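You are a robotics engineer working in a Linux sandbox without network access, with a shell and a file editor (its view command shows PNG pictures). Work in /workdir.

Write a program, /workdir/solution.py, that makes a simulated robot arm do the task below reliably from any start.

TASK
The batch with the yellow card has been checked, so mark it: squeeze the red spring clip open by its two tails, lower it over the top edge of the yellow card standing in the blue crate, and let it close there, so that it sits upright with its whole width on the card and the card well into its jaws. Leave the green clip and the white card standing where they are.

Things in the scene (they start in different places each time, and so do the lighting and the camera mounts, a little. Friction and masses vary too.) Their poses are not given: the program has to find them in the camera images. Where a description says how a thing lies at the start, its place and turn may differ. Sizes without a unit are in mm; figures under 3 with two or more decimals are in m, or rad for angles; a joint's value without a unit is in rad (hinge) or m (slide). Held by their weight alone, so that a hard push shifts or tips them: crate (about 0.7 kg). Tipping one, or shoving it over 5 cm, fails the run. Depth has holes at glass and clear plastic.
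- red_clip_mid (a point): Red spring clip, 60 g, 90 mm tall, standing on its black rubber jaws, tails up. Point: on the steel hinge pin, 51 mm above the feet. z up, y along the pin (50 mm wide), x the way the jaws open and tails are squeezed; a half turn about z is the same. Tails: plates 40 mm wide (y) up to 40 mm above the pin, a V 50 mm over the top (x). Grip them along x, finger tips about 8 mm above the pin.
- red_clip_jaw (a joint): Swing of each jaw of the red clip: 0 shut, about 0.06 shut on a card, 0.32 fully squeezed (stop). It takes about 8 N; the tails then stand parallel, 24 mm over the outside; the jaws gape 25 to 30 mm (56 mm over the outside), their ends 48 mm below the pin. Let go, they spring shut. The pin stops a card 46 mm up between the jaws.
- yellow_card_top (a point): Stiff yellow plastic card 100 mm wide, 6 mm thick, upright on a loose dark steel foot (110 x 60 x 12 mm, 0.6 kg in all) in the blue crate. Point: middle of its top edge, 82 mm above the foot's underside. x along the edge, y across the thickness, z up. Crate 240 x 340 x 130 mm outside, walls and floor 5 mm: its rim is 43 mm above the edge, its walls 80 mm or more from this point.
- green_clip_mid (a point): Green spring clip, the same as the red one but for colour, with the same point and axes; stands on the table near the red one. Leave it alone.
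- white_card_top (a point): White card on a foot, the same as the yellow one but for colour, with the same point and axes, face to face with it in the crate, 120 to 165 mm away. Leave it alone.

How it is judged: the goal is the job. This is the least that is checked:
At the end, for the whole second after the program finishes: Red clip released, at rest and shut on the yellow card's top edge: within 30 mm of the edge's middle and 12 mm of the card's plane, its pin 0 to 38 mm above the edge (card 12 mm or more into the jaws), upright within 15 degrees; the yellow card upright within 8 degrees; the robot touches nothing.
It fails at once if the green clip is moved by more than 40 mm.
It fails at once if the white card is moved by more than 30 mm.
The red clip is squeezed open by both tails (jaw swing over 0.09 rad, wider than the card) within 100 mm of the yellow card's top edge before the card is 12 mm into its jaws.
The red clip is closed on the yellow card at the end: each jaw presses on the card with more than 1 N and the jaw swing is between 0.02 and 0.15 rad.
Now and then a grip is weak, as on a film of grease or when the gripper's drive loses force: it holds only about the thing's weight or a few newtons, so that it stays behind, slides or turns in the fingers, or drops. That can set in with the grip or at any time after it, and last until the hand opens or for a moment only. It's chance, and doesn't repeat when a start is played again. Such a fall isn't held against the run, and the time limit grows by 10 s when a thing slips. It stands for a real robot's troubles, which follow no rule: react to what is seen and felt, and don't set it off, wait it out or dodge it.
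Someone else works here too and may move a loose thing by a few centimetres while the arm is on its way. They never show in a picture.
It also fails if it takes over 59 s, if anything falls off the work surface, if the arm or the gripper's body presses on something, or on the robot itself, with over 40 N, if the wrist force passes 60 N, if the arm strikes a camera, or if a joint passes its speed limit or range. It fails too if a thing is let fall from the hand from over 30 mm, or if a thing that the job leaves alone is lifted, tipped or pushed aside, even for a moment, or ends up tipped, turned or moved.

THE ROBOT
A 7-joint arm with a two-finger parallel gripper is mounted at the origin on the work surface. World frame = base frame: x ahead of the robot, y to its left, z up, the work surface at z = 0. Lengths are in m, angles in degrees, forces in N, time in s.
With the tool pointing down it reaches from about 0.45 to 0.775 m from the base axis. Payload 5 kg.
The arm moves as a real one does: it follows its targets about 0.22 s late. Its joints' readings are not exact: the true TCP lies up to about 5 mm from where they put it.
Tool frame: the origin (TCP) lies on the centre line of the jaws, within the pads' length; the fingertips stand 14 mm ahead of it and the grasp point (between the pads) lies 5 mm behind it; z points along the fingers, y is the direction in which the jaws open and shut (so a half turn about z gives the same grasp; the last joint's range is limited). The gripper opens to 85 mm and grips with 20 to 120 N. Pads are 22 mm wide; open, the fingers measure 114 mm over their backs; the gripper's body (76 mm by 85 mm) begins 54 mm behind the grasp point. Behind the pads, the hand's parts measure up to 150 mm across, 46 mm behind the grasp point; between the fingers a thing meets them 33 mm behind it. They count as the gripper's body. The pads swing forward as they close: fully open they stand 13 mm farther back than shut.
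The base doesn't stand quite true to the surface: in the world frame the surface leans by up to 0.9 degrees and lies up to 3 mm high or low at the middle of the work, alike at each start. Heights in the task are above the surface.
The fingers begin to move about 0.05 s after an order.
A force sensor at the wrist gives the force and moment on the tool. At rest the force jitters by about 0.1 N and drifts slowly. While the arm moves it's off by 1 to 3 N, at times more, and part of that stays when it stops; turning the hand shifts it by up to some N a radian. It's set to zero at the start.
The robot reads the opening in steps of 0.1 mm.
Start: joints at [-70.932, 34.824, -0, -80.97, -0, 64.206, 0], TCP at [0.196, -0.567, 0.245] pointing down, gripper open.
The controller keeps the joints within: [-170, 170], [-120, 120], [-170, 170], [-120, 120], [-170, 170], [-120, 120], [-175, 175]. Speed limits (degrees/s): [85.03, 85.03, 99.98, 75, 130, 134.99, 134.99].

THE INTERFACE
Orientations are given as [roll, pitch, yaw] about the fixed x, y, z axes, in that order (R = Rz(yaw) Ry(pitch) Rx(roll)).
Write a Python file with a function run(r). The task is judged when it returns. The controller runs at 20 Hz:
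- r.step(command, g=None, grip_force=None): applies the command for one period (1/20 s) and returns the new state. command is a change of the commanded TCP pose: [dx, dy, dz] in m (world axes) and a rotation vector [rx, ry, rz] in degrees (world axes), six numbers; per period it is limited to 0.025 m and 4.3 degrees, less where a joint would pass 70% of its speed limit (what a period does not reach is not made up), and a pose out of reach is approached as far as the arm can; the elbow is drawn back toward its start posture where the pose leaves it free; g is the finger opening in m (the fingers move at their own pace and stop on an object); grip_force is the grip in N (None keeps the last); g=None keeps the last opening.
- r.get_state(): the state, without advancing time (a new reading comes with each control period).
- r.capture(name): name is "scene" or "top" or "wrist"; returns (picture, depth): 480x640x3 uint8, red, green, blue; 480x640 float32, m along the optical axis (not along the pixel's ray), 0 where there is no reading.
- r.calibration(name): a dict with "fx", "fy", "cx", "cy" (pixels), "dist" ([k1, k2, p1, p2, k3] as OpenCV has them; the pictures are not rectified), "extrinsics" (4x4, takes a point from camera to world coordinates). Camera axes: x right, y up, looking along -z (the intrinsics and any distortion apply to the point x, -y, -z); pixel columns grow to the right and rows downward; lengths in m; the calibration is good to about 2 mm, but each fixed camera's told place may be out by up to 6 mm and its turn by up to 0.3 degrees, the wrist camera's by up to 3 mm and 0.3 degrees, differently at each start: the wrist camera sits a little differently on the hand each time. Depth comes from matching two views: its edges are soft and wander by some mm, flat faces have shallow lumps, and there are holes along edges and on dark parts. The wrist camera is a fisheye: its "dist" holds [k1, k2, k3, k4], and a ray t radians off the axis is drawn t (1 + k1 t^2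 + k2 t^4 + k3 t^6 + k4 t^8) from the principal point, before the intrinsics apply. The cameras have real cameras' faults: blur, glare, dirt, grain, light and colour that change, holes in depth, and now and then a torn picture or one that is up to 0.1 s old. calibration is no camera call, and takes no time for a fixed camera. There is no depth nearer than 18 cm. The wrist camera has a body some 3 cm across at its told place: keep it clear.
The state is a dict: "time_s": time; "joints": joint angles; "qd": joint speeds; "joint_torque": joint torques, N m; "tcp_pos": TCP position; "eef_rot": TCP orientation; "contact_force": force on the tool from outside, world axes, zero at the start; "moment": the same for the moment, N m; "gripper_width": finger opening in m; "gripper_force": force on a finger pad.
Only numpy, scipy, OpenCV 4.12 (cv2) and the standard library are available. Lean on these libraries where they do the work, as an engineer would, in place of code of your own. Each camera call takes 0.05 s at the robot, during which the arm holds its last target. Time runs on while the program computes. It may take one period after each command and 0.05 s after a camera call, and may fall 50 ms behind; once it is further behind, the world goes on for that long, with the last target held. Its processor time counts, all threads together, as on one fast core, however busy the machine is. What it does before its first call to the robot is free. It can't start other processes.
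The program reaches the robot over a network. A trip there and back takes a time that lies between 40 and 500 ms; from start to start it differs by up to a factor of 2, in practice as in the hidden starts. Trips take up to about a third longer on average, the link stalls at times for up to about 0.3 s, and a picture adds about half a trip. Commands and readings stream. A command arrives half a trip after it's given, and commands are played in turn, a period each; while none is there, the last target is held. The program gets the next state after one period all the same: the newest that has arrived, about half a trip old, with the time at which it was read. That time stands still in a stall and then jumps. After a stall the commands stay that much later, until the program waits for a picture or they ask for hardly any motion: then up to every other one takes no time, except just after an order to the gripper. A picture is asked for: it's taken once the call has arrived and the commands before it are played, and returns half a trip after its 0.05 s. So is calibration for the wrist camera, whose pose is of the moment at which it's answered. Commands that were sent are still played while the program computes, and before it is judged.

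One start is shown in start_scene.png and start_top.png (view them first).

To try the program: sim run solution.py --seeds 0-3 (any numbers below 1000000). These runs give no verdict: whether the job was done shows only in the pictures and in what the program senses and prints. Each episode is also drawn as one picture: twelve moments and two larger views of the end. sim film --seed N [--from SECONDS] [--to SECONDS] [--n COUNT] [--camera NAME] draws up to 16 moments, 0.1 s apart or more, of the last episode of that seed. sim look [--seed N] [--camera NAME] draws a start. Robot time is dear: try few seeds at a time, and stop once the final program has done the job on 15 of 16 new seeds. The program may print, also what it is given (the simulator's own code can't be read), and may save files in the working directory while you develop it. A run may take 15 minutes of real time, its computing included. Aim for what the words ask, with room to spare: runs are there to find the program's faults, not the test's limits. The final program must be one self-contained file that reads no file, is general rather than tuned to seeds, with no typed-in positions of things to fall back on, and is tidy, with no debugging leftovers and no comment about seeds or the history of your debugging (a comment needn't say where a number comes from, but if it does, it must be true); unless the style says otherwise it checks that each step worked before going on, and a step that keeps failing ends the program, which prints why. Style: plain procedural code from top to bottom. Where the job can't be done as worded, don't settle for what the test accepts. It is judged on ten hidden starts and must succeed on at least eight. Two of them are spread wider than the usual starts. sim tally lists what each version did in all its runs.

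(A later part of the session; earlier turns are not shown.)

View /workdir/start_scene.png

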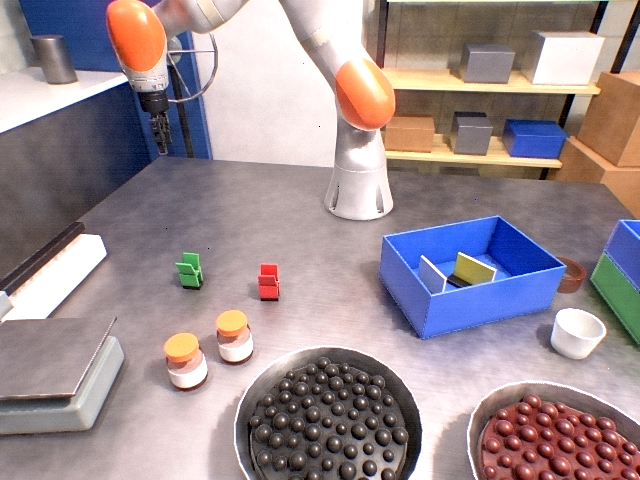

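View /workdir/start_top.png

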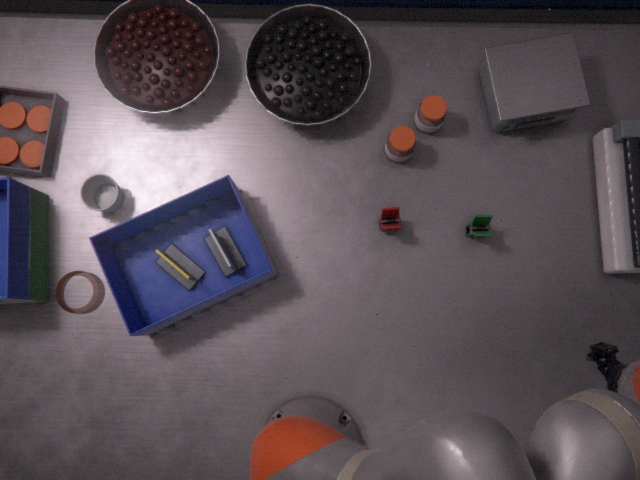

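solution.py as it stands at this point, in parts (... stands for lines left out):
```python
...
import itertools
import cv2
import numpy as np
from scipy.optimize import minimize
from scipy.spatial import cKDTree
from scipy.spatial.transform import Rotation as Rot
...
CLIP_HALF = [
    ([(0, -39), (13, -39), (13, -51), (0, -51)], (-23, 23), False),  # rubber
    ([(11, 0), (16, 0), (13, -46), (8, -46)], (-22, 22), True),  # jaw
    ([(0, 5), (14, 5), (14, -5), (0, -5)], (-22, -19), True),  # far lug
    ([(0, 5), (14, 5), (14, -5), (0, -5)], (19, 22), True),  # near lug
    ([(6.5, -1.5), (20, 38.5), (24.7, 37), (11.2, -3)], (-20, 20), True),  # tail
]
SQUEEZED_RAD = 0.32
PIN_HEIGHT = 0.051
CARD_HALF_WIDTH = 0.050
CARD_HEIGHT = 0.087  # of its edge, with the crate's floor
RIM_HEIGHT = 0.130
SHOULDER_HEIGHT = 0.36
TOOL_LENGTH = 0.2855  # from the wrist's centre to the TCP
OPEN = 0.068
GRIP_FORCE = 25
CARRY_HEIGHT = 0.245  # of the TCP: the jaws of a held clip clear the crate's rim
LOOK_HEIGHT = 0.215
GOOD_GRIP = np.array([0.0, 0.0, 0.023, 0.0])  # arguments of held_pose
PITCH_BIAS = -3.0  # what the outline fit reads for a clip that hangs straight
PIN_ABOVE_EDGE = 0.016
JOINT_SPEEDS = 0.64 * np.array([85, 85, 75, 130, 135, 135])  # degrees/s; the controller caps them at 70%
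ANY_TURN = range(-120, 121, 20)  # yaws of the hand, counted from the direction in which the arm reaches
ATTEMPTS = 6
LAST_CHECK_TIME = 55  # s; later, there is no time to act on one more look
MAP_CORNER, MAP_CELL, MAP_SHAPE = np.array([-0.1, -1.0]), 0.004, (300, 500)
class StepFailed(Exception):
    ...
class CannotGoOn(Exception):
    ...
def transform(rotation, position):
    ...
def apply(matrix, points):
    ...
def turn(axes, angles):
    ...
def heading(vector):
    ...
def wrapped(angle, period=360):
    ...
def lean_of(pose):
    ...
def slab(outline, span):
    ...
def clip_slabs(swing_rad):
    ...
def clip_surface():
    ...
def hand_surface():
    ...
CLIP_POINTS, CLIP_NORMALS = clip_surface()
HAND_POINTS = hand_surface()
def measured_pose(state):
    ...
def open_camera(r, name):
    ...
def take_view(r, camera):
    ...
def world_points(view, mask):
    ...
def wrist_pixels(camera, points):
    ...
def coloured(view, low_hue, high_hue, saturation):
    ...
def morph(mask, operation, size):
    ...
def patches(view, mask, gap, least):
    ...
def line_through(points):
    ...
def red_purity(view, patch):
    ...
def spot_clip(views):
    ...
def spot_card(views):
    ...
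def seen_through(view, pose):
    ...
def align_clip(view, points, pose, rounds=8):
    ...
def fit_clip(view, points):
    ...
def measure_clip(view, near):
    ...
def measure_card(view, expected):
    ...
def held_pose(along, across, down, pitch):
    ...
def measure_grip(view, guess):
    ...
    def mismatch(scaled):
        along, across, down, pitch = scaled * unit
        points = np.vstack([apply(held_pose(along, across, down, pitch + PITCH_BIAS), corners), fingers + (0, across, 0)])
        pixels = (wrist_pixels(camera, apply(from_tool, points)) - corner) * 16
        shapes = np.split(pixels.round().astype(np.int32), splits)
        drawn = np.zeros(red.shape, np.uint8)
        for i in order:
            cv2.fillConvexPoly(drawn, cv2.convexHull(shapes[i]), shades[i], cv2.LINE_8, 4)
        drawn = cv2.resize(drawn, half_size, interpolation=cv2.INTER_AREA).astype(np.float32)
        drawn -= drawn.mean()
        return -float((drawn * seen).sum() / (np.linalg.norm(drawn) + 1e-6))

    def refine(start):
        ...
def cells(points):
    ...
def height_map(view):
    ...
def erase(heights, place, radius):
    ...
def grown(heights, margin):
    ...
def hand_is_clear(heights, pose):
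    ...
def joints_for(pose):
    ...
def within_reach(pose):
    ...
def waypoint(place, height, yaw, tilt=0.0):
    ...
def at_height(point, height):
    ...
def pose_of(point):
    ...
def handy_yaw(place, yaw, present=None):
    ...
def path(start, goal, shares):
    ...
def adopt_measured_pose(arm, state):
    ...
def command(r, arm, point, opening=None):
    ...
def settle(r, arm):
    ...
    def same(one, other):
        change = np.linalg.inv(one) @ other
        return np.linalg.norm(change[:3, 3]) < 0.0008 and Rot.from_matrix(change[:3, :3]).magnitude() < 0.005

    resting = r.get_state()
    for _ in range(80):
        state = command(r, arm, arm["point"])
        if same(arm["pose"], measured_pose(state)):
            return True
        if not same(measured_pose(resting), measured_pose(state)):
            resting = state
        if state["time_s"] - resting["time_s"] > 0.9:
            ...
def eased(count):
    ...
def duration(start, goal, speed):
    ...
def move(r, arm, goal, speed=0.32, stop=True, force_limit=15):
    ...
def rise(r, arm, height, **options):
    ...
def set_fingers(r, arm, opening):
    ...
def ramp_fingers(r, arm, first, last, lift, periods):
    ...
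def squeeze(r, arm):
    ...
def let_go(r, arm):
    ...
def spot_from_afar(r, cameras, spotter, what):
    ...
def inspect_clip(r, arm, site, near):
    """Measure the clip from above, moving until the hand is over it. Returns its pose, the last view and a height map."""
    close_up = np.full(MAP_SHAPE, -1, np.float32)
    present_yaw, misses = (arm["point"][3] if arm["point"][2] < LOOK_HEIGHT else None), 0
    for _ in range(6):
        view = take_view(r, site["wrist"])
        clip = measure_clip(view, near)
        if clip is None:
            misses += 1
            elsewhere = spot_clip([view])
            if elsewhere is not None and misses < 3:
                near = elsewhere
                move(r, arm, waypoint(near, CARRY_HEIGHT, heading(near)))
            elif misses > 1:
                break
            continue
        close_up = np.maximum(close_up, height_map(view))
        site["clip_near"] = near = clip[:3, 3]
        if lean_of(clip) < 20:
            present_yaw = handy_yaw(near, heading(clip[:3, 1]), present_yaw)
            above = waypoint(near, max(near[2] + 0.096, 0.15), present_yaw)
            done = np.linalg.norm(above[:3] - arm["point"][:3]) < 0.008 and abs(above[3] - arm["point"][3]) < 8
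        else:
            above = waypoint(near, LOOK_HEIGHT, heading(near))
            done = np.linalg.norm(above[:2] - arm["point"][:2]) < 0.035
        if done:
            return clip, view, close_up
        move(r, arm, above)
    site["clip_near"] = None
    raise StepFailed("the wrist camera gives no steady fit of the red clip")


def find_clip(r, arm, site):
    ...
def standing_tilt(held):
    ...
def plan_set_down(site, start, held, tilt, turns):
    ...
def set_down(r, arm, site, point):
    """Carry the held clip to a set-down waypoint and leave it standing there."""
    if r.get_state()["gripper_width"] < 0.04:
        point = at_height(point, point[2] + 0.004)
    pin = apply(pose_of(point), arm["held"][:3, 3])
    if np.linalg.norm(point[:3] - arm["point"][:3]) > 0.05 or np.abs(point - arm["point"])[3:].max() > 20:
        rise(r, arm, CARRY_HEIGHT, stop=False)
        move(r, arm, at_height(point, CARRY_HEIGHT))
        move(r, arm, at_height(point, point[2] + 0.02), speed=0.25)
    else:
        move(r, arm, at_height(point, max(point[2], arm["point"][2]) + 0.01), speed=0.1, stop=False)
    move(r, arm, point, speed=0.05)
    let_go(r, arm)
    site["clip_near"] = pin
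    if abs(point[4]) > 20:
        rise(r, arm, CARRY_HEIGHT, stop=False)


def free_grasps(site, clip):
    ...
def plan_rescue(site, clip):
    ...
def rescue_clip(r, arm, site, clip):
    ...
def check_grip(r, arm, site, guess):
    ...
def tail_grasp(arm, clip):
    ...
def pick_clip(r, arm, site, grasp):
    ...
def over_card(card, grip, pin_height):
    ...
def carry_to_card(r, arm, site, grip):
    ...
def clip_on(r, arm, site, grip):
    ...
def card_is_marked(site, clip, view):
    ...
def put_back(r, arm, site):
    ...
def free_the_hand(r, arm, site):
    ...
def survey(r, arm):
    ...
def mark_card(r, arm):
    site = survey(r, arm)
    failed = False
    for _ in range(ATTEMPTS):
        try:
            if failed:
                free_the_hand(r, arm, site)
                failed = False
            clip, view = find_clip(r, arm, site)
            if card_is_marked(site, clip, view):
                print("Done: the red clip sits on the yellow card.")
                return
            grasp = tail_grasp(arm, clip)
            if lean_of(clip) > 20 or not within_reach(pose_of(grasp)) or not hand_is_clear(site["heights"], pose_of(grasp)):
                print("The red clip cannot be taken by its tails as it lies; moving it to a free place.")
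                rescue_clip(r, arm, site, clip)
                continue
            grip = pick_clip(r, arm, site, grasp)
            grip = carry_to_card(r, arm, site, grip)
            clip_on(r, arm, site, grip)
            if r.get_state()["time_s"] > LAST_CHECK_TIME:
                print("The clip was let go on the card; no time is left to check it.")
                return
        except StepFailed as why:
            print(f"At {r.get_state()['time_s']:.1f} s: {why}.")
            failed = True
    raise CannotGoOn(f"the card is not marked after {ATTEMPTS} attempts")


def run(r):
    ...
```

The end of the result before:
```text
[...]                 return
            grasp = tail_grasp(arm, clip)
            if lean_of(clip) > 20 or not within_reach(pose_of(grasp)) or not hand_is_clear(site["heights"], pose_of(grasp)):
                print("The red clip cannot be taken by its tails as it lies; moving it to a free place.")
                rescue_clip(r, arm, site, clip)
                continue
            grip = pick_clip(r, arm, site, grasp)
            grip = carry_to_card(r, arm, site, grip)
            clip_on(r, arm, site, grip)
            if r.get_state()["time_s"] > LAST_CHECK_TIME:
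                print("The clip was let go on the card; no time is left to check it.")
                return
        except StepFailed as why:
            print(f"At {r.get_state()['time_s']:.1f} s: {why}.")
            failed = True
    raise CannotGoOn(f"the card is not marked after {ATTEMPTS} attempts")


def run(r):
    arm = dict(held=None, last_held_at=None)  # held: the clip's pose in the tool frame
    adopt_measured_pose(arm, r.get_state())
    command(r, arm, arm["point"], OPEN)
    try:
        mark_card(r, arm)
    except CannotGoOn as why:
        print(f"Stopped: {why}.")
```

```bash
cd /workdir; python3 - <<'E'
s=open('src.py').read()
s=s.replace('''        points = np.vstack([apply(held_pose(along, across, down, pitch + PITCH_BIAS), corners), fingers + (0, across, 0)])
''','''        clip = apply(held_pose(along, across, down, pitch + PITCH_BIAS), corners)
        points = np.vstack([clip, fingers + (0, across, 0)])
''')
s=s.replace('''            if lean_of(clip) > 20 or not within_reach(pose_of(grasp)) or not hand_is_clear(site["heights"], pose_of(grasp)):''','''            has_room = within_reach(pose_of(grasp)) and hand_is_clear(site["heights"], pose_of(grasp))
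            if lean_of(clip) > 20 or not has_room:''')
s=s.replace('resting["time_s"] > 0.9','resting["time_s"] > 1.3')
s=s.replace('''    """Measure the clip from above, moving until the hand is over it. Returns its pose, the last view and a height map."""''','''    """Measure the clip from above until the hand is over it: (its pose, the last view, a height map)."""''')
s=s.replace("and leave it standing there.","and leave it there.")
open('src.py','w').write(s)
E
grep -v '#DBG' src.py > solution.py; awk 'length>120{print FNR": "length}' solution.py; grep '^def ' solution.py | sort | uniq -d; sed -n '/^def eased/,/^def find_clip/p' solution.py; sim run solution.py --seeds 100-107
```

```text
def eased(count):
    shares = np.linspace(0, 1, count + 1)
    return shares ** 2 * (3 - 2 * shares)


def duration(start, goal, speed):
    """Seconds that an eased move needs for the controller to follow every step of it."""
    joints = np.array([joints_for(pose_of(point)) for point in path(start, goal, eased(10))])
    for_joints = 10 * np.max(abs(wrapped(np.diff(joints, axis=0))) / JOINT_SPEEDS)
    return max(np.linalg.norm(goal[:3] - start[:3]) / speed, np.hypot(*(goal - start)[3:]) / 56, min(for_joints, 4))


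def move(r, arm, goal, speed=0.32, stop=True, force_limit=15):
    """Move smoothly to a waypoint. Backs off from a bump, and halts if the grip on a held clip gives way."""
    if not -119 < joints_for(pose_of(goal))[2] < -10:
        raise StepFailed("a target is out of the arm's reach")
    for _ in range(3):
        points = path(arm["point"], goal, eased(int(20 * duration(arm["point"], goal, speed)) + 4)[1:])
        before = r.get_state()
        for point in points:
            state = command(r, arm, point)
            if np.linalg.norm(state["contact_force"] - before["contact_force"]) > force_limit:
                move(r, arm, at_height(point, state["tcp_pos"][2] + 0.02), force_limit=np.inf)
                raise StepFailed("the hand bumped into something")
            if arm["held"] is not None:
                arm["last_held_at"] = state["tcp_pos"]
                if state["gripper_width"] < 0.012:
                    arm["held"] = None
                    raise StepFailed("the clip slipped out of the hand")
                if state["gripper_width"] > before["gripper_width"] + 0.006:
                    raise StepFailed("the clip is pushing the fingers open")
        if not stop or settle(r, arm):
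            return
    raise StepFailed("the arm does not reach its target")


def rise(r, arm, height, **options):
    if arm["point"][2] < height:
        move(r, arm, at_height(arm["point"], height), **options)


def set_fingers(r, arm, opening):
    """Order an opening, wait until the fingers reach it or stop on something, and return their width."""
    widths = []
    for _ in range(30):
        state = command(r, arm, arm["point"], opening)
        widths.append(state["gripper_width"])
        stopped = len(widths) > 3 and np.ptp(widths[-4:]) < 0.0003 and state["gripper_force"] > 0.7 * GRIP_FORCE
        if stopped and opening < widths[-1] or abs(widths[-1] - opening) < 0.003:
            break
    return widths[-1]


def ramp_fingers(r, arm, first, last, lift, periods):
    start = arm["point"]
    for share in np.linspace(0, 1, periods + 1)[1:]:
        command(r, arm, at_height(start, start[2] + lift * share), first + (last - first) * share)


def squeeze(r, arm):
    """Close on the clip and return the opening.

    Squeezed tails grow taller and closing pads swing forward, so the hand lifts meanwhile to spare the table.
    """
    ramp_fingers(r, arm, OPEN, 0.051, 0, 6)
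    ramp_fingers(r, arm, 0.051, 0.022, 0.017, 16)
    return set_fingers(r, arm, 0.0)


def let_go(r, arm):
    """Open gently, sinking by as much as the clip would rise while its tails spread."""
    arm.update(held=None, last_held_at=None)
    width = r.get_state()["gripper_width"]
    if width < 0.04:
        ramp_fingers(r, arm, width, 0.048, -0.006, 14)
    if set_fingers(r, arm, OPEN) < OPEN - 0.008:
        raise StepFailed("the fingers do not open")


# ---------------------------------------------------------------- looking for the clip

def spot_from_afar(r, cameras, spotter, what):
    for _ in range(3):
        found = spotter([take_view(r, camera) for camera in cameras])
        if found is not None:
            return found
    raise CannotGoOn(f"no camera shows the {what}")


def inspect_clip(r, arm, site, near):
    """Measure the clip from above until the hand is over it: (its pose, the last view, a height map)."""
    close_up = np.full(MAP_SHAPE, -1, np.float32)
    present_yaw, misses = (arm["point"][3] if arm["point"][2] < LOOK_HEIGHT else None), 0
    for _ in range(6):
        view = take_view(r, site["wrist"])
        clip = measure_clip(view, near)
        if clip is None:
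            misses += 1
            elsewhere = spot_clip([view])
            if elsewhere is not None and misses < 3:
                near = elsewhere
                move(r, arm, waypoint(near, CARRY_HEIGHT, heading(near)))
            elif misses > 1:
                break
            continue
        close_up = np.maximum(close_up, height_map(view))
        site["clip_near"] = near = clip[:3, 3]
        if lean_of(clip) < 20:
            present_yaw = handy_yaw(near, heading(clip[:3, 1]), present_yaw)
            above = waypoint(near, max(near[2] + 0.096, 0.15), present_yaw)
            done = np.linalg.norm(above[:3] - arm["point"][:3]) < 0.008 and abs(above[3] - arm["point"][3]) < 8
        else:
            above = waypoint(near, LOOK_HEIGHT, heading(near))
            done = np.linalg.norm(above[:2] - arm["point"][:2]) < 0.035
        if done:
            return clip, view, close_up
        move(r, arm, above)
    site["clip_near"] = None
    raise StepFailed("the wrist camera gives no steady fit of the red clip")


def find_clip(r, arm, site):
seed 100: ran (23.96 s, 0.62 s of it while the program computed)
  peaks (forces smoothed over 0.04 s; joint_speed as a share of its limit): {'wrist_N': 11.55, 'joint_speed': 0.51}
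  printed:
    The clip's pin is 2 mm along, 0 mm across and 20 mm above the middle of the card's edge; the clip leans 2 degrees.
    Done: the red clip sits on the yellow card.
seed 101: ran (23.64 s, 0.28 s of it while the program computed)
  peaks (forces smoothed over 0.04 s; joint_speed as a share of its limit): {'wrist_N': 16.05, 'joint_speed': 0.55}
  printed:
    The clip's pin is -1 mm along, -0 mm across and 18 mm above the middle of the card's edge; the clip leans 0 degrees.
    Done: the red clip sits on the yellow card.
seed 102: ran (22.37 s, 0.28 s of it while the program computed)
  peaks (forces smoothed over 0.04 s; joint_speed as a share of its limit): {'wrist_N': 5.4, 'joint_speed': 0.39}; upsets: ['red_clip was moved 26 mm at 2.4 s']
  printed:
    The clip's pin is 1 mm along, 0 mm across and 19 mm above the middle of the card's edge; the clip leans 1 degrees.
    Done: the red clip sits on the yellow card.
seed 103: ran (22.32 s, 0.73 s of it while the program computed)
  peaks (forces smoothed over 0.04 s; joint_speed as a share of its limit): {'wrist_N': 9.28, 'joint_speed': 0.37}; upsets: ['red_clip was moved 18 mm at 2.5 s']
  printed:
    The clip's pin is -1 mm along, 0 mm across and 19 mm above the middle of the card's edge; the clip leans 1 degrees.
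    Done: the red clip sits on the yellow card.
seed 104: ran (22.48 s, 0.81 s of it while the program computed)
  peaks (forces smoothed over 0.04 s; joint_speed as a share of its limit): {'wrist_N': 12.06, 'joint_speed': 0.46}
  printed:
    The clip's pin is -2 mm along, 0 mm across and 18 mm above the middle of the card's edge; the clip leans 1 degrees.
    Done: the red clip sits on the yellow card.
seed 105: ran (23.99 s, 0.33 s of it while the program computed)
  peaks (forces smoothed over 0.04 s; joint_speed as a share of its limit): {'wrist_N': 7.68, 'joint_speed': 0.46}; upsets: ['red_clip was moved 29 mm at 2.7 s']
  printed:
    The clip's pin is -2 mm along, -0 mm across and 18 mm above the middle of the card's edge; the clip leans 1 degrees.
    Done: the red clip sits on the yellow card.
seed 106: ran (23.67 s, 0.26 s of it while the program computed)
  peaks (forces smoothed over 0.04 s; joint_speed as a share of its limit): {'wrist_N': 6.91, 'joint_speed': 0.49}
  printed:
    The clip's pin is -2 mm along, 1 mm across and 17 mm above the middle of the card's edge; the clip leans 1 degrees.
    Done: the red clip sits on the yellow card.
seed 107: ran (22.07 s, 0.77 s of it while the program computed)
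  peaks (forces smoothed over 0.04 s; joint_speed as a share of its limit): {'wrist_N': 13.41, 'joint_speed': 0.43}
  printed:
    The clip's pin is 0 mm along, -0 mm across and 22 mm above the middle of the card's edge; the clip leans 3 degrees.
    Done: the red clip sits on the yellow card.
seed 100 drawn, picture: /workdir/pics/film_51_100.png
seed 101 drawn, picture: /workdir/pics/film_51_101.png
seed 102 drawn, picture: /workdir/pics/film_51_102.png
seed 103 drawn, picture: /workdir/pics/film_51_103.png
seed 104 drawn, picture: /workdir/pics/film_51_104.png
seed 105 drawn, picture: /workdir/pics/film_51_105.png
seed 106 drawn, picture: /workdir/pics/film_51_106.png
seed 107 drawn, picture: /workdir/pics/film_51_107.png
8 run
```

```bash
cd /workdir; sim run solution.py --seeds 108-115
```

```text
seed 108: ran (22.8 s, 0.46 s of it while the program computed)
  peaks (forces smoothed over 0.04 s; joint_speed as a share of its limit): {'wrist_N': 13.64, 'joint_speed': 0.46}; upsets: ['red_clip was moved 27 mm at 2.8 s']
  printed:
    The clip's pin is -2 mm along, -0 mm across and 16 mm above the middle of the card's edge; the clip leans 1 degrees.
    Done: the red clip sits on the yellow card.
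seed 109: ran (23.46 s, 0.38 s of it while the program computed)
  peaks (forces smoothed over 0.04 s; joint_speed as a share of its limit): {'wrist_N': 9.24, 'joint_speed': 0.45}
  printed:
    The clip's pin is 0 mm along, -0 mm across and 21 mm above the middle of the card's edge; the clip leans 1 degrees.
    Done: the red clip sits on the yellow card.
seed 110: ran (21.75 s, 0.28 s of it while the program computed)
  peaks (forces smoothed over 0.04 s; joint_speed as a share of its limit): {'wrist_N': 11.98, 'joint_speed': 0.48}
  printed:
    The clip's pin is -1 mm along, 0 mm across and 19 mm above the middle of the card's edge; the clip leans 1 degrees.
    Done: the red clip sits on the yellow card.
seed 111: ran (23.13 s, 0.36 s of it while the program computed)
  peaks (forces smoothed over 0.04 s; joint_speed as a share of its limit): {'wrist_N': 11.37, 'joint_speed': 0.52}
  printed:
    The clip's pin is -2 mm along, -0 mm across and 17 mm above the middle of the card's edge; the clip leans 0 degrees.
    Done: the red clip sits on the yellow card.
seed 112: ran (24.22 s, 0.43 s of it while the program computed)
  peaks (forces smoothed over 0.04 s; joint_speed as a share of its limit): {'wrist_N': 8.46, 'joint_speed': 0.45}
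  printed:
    The clip's pin is -0 mm along, 0 mm across and 20 mm above the middle of the card's edge; the clip leans 0 degrees.
    Done: the red clip sits on the yellow card.
seed 113: ran (22.82 s, 0.33 s of it while the program computed)
  peaks (forces smoothed over 0.04 s; joint_speed as a share of its limit): {'wrist_N': 6.54, 'joint_speed': 0.57}
  printed:
    The clip's pin is -0 mm along, 0 mm across and 21 mm above the middle of the card's edge; the clip leans 1 degrees.
    Done: the red clip sits on the yellow card.
seed 114: ran (19.39 s, 0.68 s of it while the program computed)
  peaks (forces smoothed over 0.04 s; joint_speed as a share of its limit): {'wrist_N': 10.52, 'joint_speed': 0.4}
  printed:
    The clip's pin is 0 mm along, 0 mm across and 22 mm above the middle of the card's edge; the clip leans 1 degrees.
    Done: the red clip sits on the yellow card.
seed 115: ran (20.76 s, 0.26 s of it while the program computed)
  peaks (forces smoothed over 0.04 s; joint_speed as a share of its limit): {'wrist_N': 4.42, 'joint_speed': 0.47}
  printed:
    The clip's pin is -1 mm along, 1 mm across and 20 mm above the middle of the card's edge; the clip leans 1 degrees.
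    Done: the red clip sits on the yellow card.
seed 108 drawn, picture: /workdir/pics/film_59_108.png
seed 109 drawn, picture: /workdir/pics/film_59_109.png
seed 110 drawn, picture: /workdir/pics/film_59_110.png
seed 111 drawn, picture: /workdir/pics/film_59_111.png
seed 112 drawn, picture: /workdir/pics/film_59_112.png
seed 113 drawn, picture: /workdir/pics/film_59_113.png
seed 114 drawn, picture: /workdir/pics/film_59_114.png
seed 115 drawn, picture: /workdir/pics/film_59_115.png
8 run
```

```bash
cd /workdir; python3 - <<'E'
import cv2,glob,numpy as np
T=[]
for n in range(100,116):
    im=cv2.imread(glob.glob('pics/film_*_%d.png'%n)[0])[675:]
    t=cv2.resize(im,(640,240));cv2.putText(t,str(n),(5,40),0,.8,(0,255,255),2);T.append(t)
T+=[T[0]*0]*2
cv2.imwrite('a.png',np.vstack([np.hstack(T[i:i+3]) for i in range(0,18,3)]))
E
sim tally | tail -30
```

View /workdir/a.png

```text
versions 1-4: 17 runs
version 5, dev.py: 3 runs, on seeds 12-14; peak wrist force 15 N, highest fall 98 mm, largest shift of a thing to be left alone 0 mm
version 6, dev.py: 4 runs, on seeds 13-16; peak wrist force 42 N, highest fall 97 mm, largest shift of a thing to be left alone 3 mm
version 7, dev.py: 1 runs, on seeds 16; peak wrist force 11 N, highest fall 95 mm, largest shift of a thing to be left alone 0 mm
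version 8, dev.py: 3 runs, on seeds 17-19; peak wrist force 10 N, highest fall 77 mm, largest shift of a thing to be left alone 6 mm
version 9, dev.py: 2 runs, on seeds 17-18; peak wrist force 10 N, highest fall 76 mm, largest shift of a thing to be left alone 1 mm
version 10, dev.py: 1 runs, on seeds 20; peak wrist force 78 N, highest fall 0 mm, largest shift of a thing to be left alone 0 mm
version 11, dev.py: 1 runs, on seeds 21; peak wrist force 8 N, highest fall 4 mm, largest shift of a thing to be left alone 0 mm
version 12, dev.py: 1 runs, on seeds 20; peak wrist force 14 N, highest fall 0 mm, largest shift of a thing to be left alone 0 mm
version 13, dev.py: 8 runs, on seeds 22-29; peak wrist force 11 N, highest fall 0 mm, largest shift of a thing to be left alone 0 mm
version 14, dev.py: 1 runs, on seeds 15; peak wrist force 13 N, highest fall 79 mm, largest shift of a thing to be left alone 0 mm
version 15, dev.py: 1 runs, on seeds 30; peak wrist force 8 N, highest fall 6 mm, largest shift of a thing to be left alone 0 mm
version 16, solution.py as it stands: 16 runs, on seeds 100-115; peak wrist force 16 N, highest fall 0 mm, largest shift of a thing to be left alone 0 mm
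```

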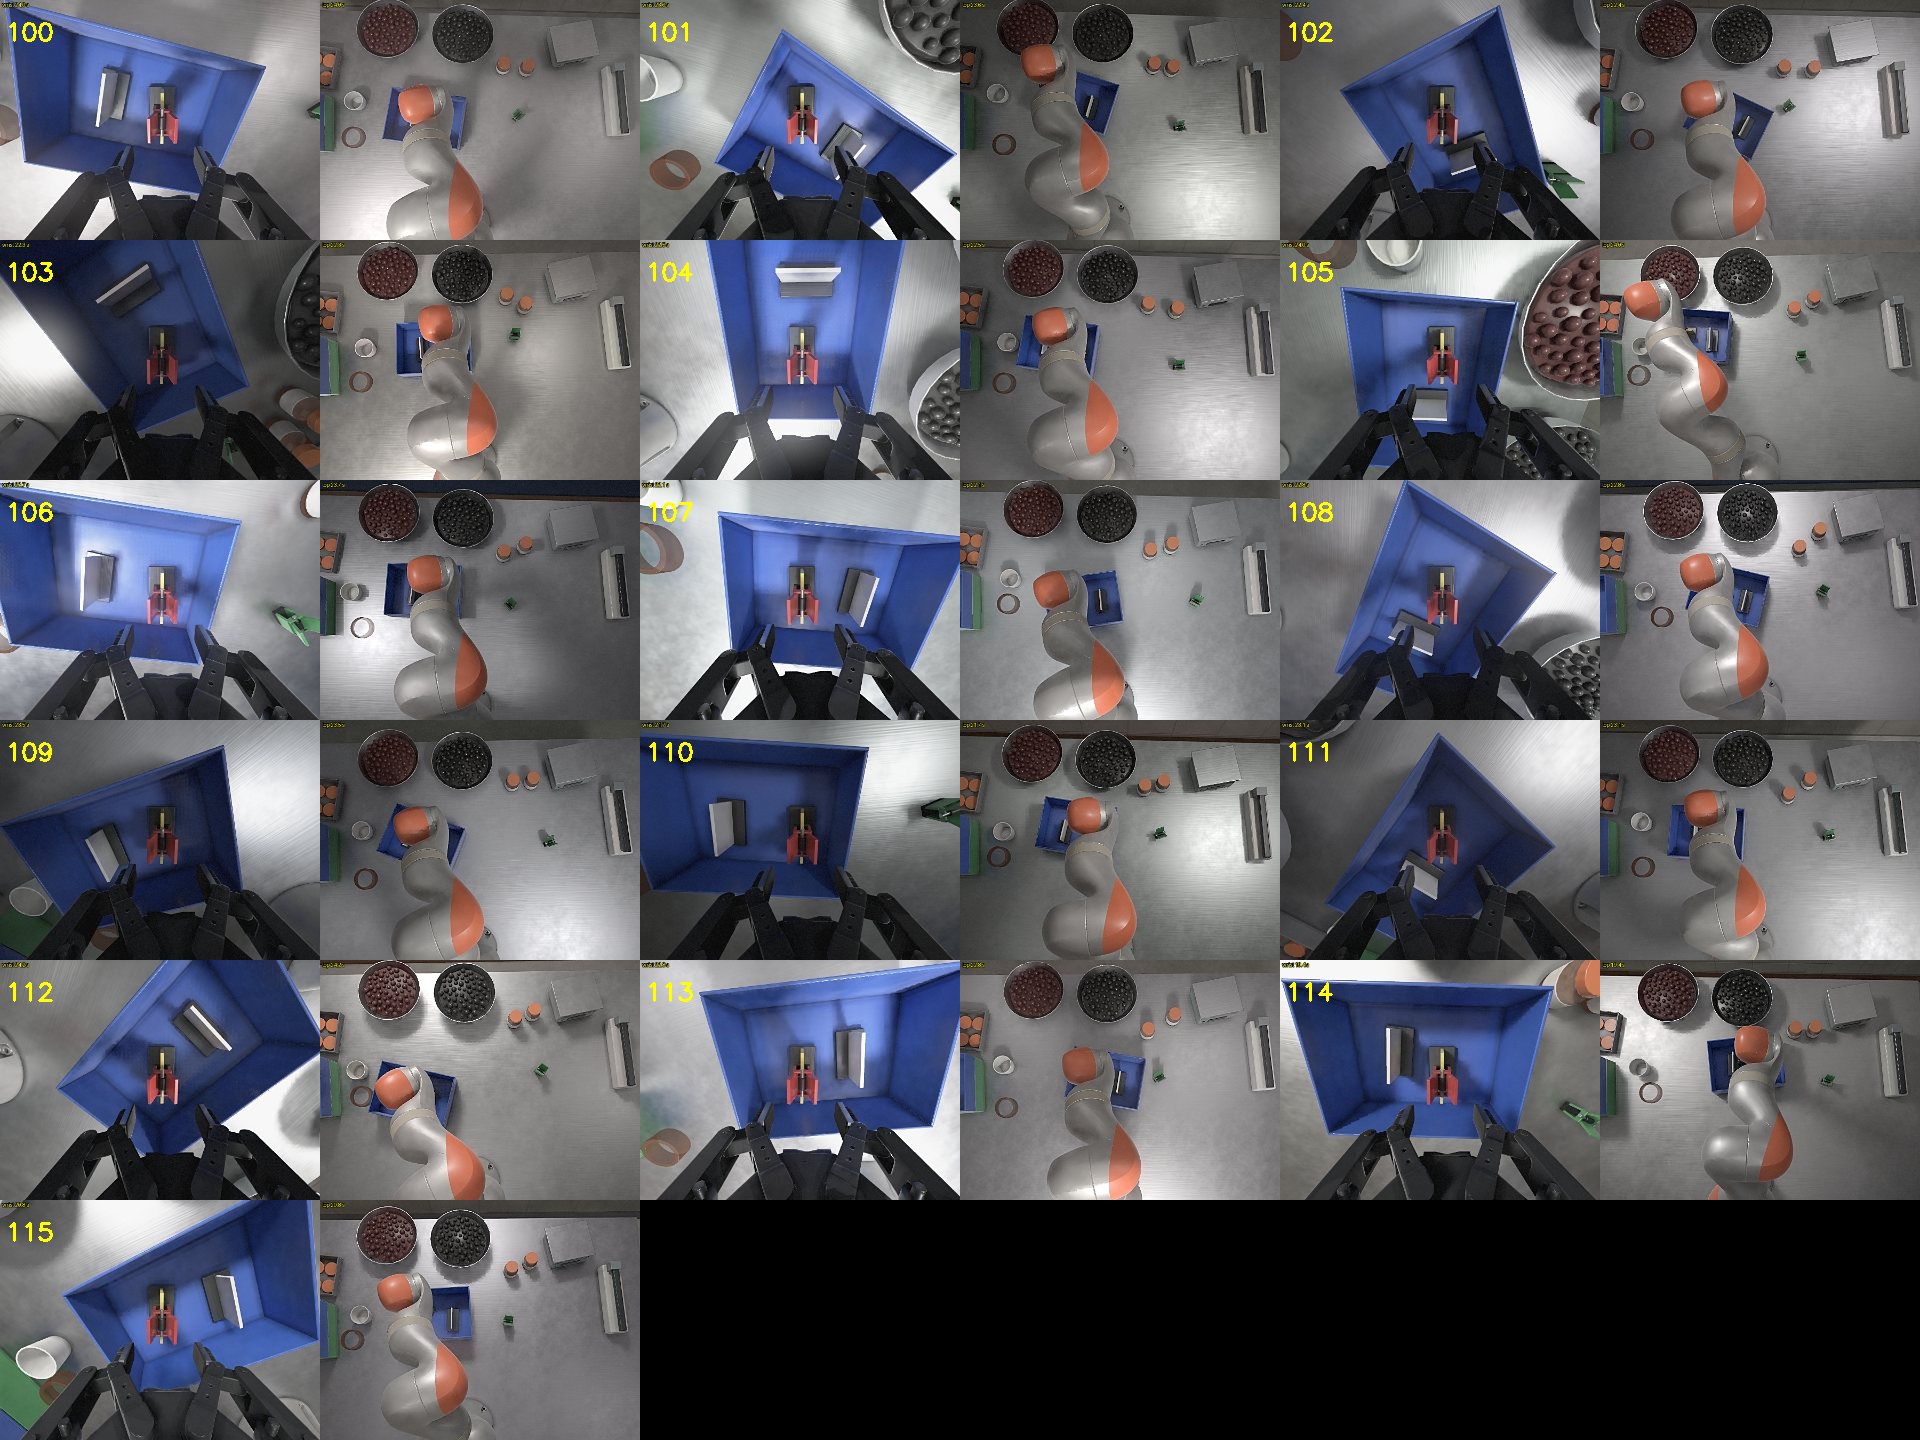

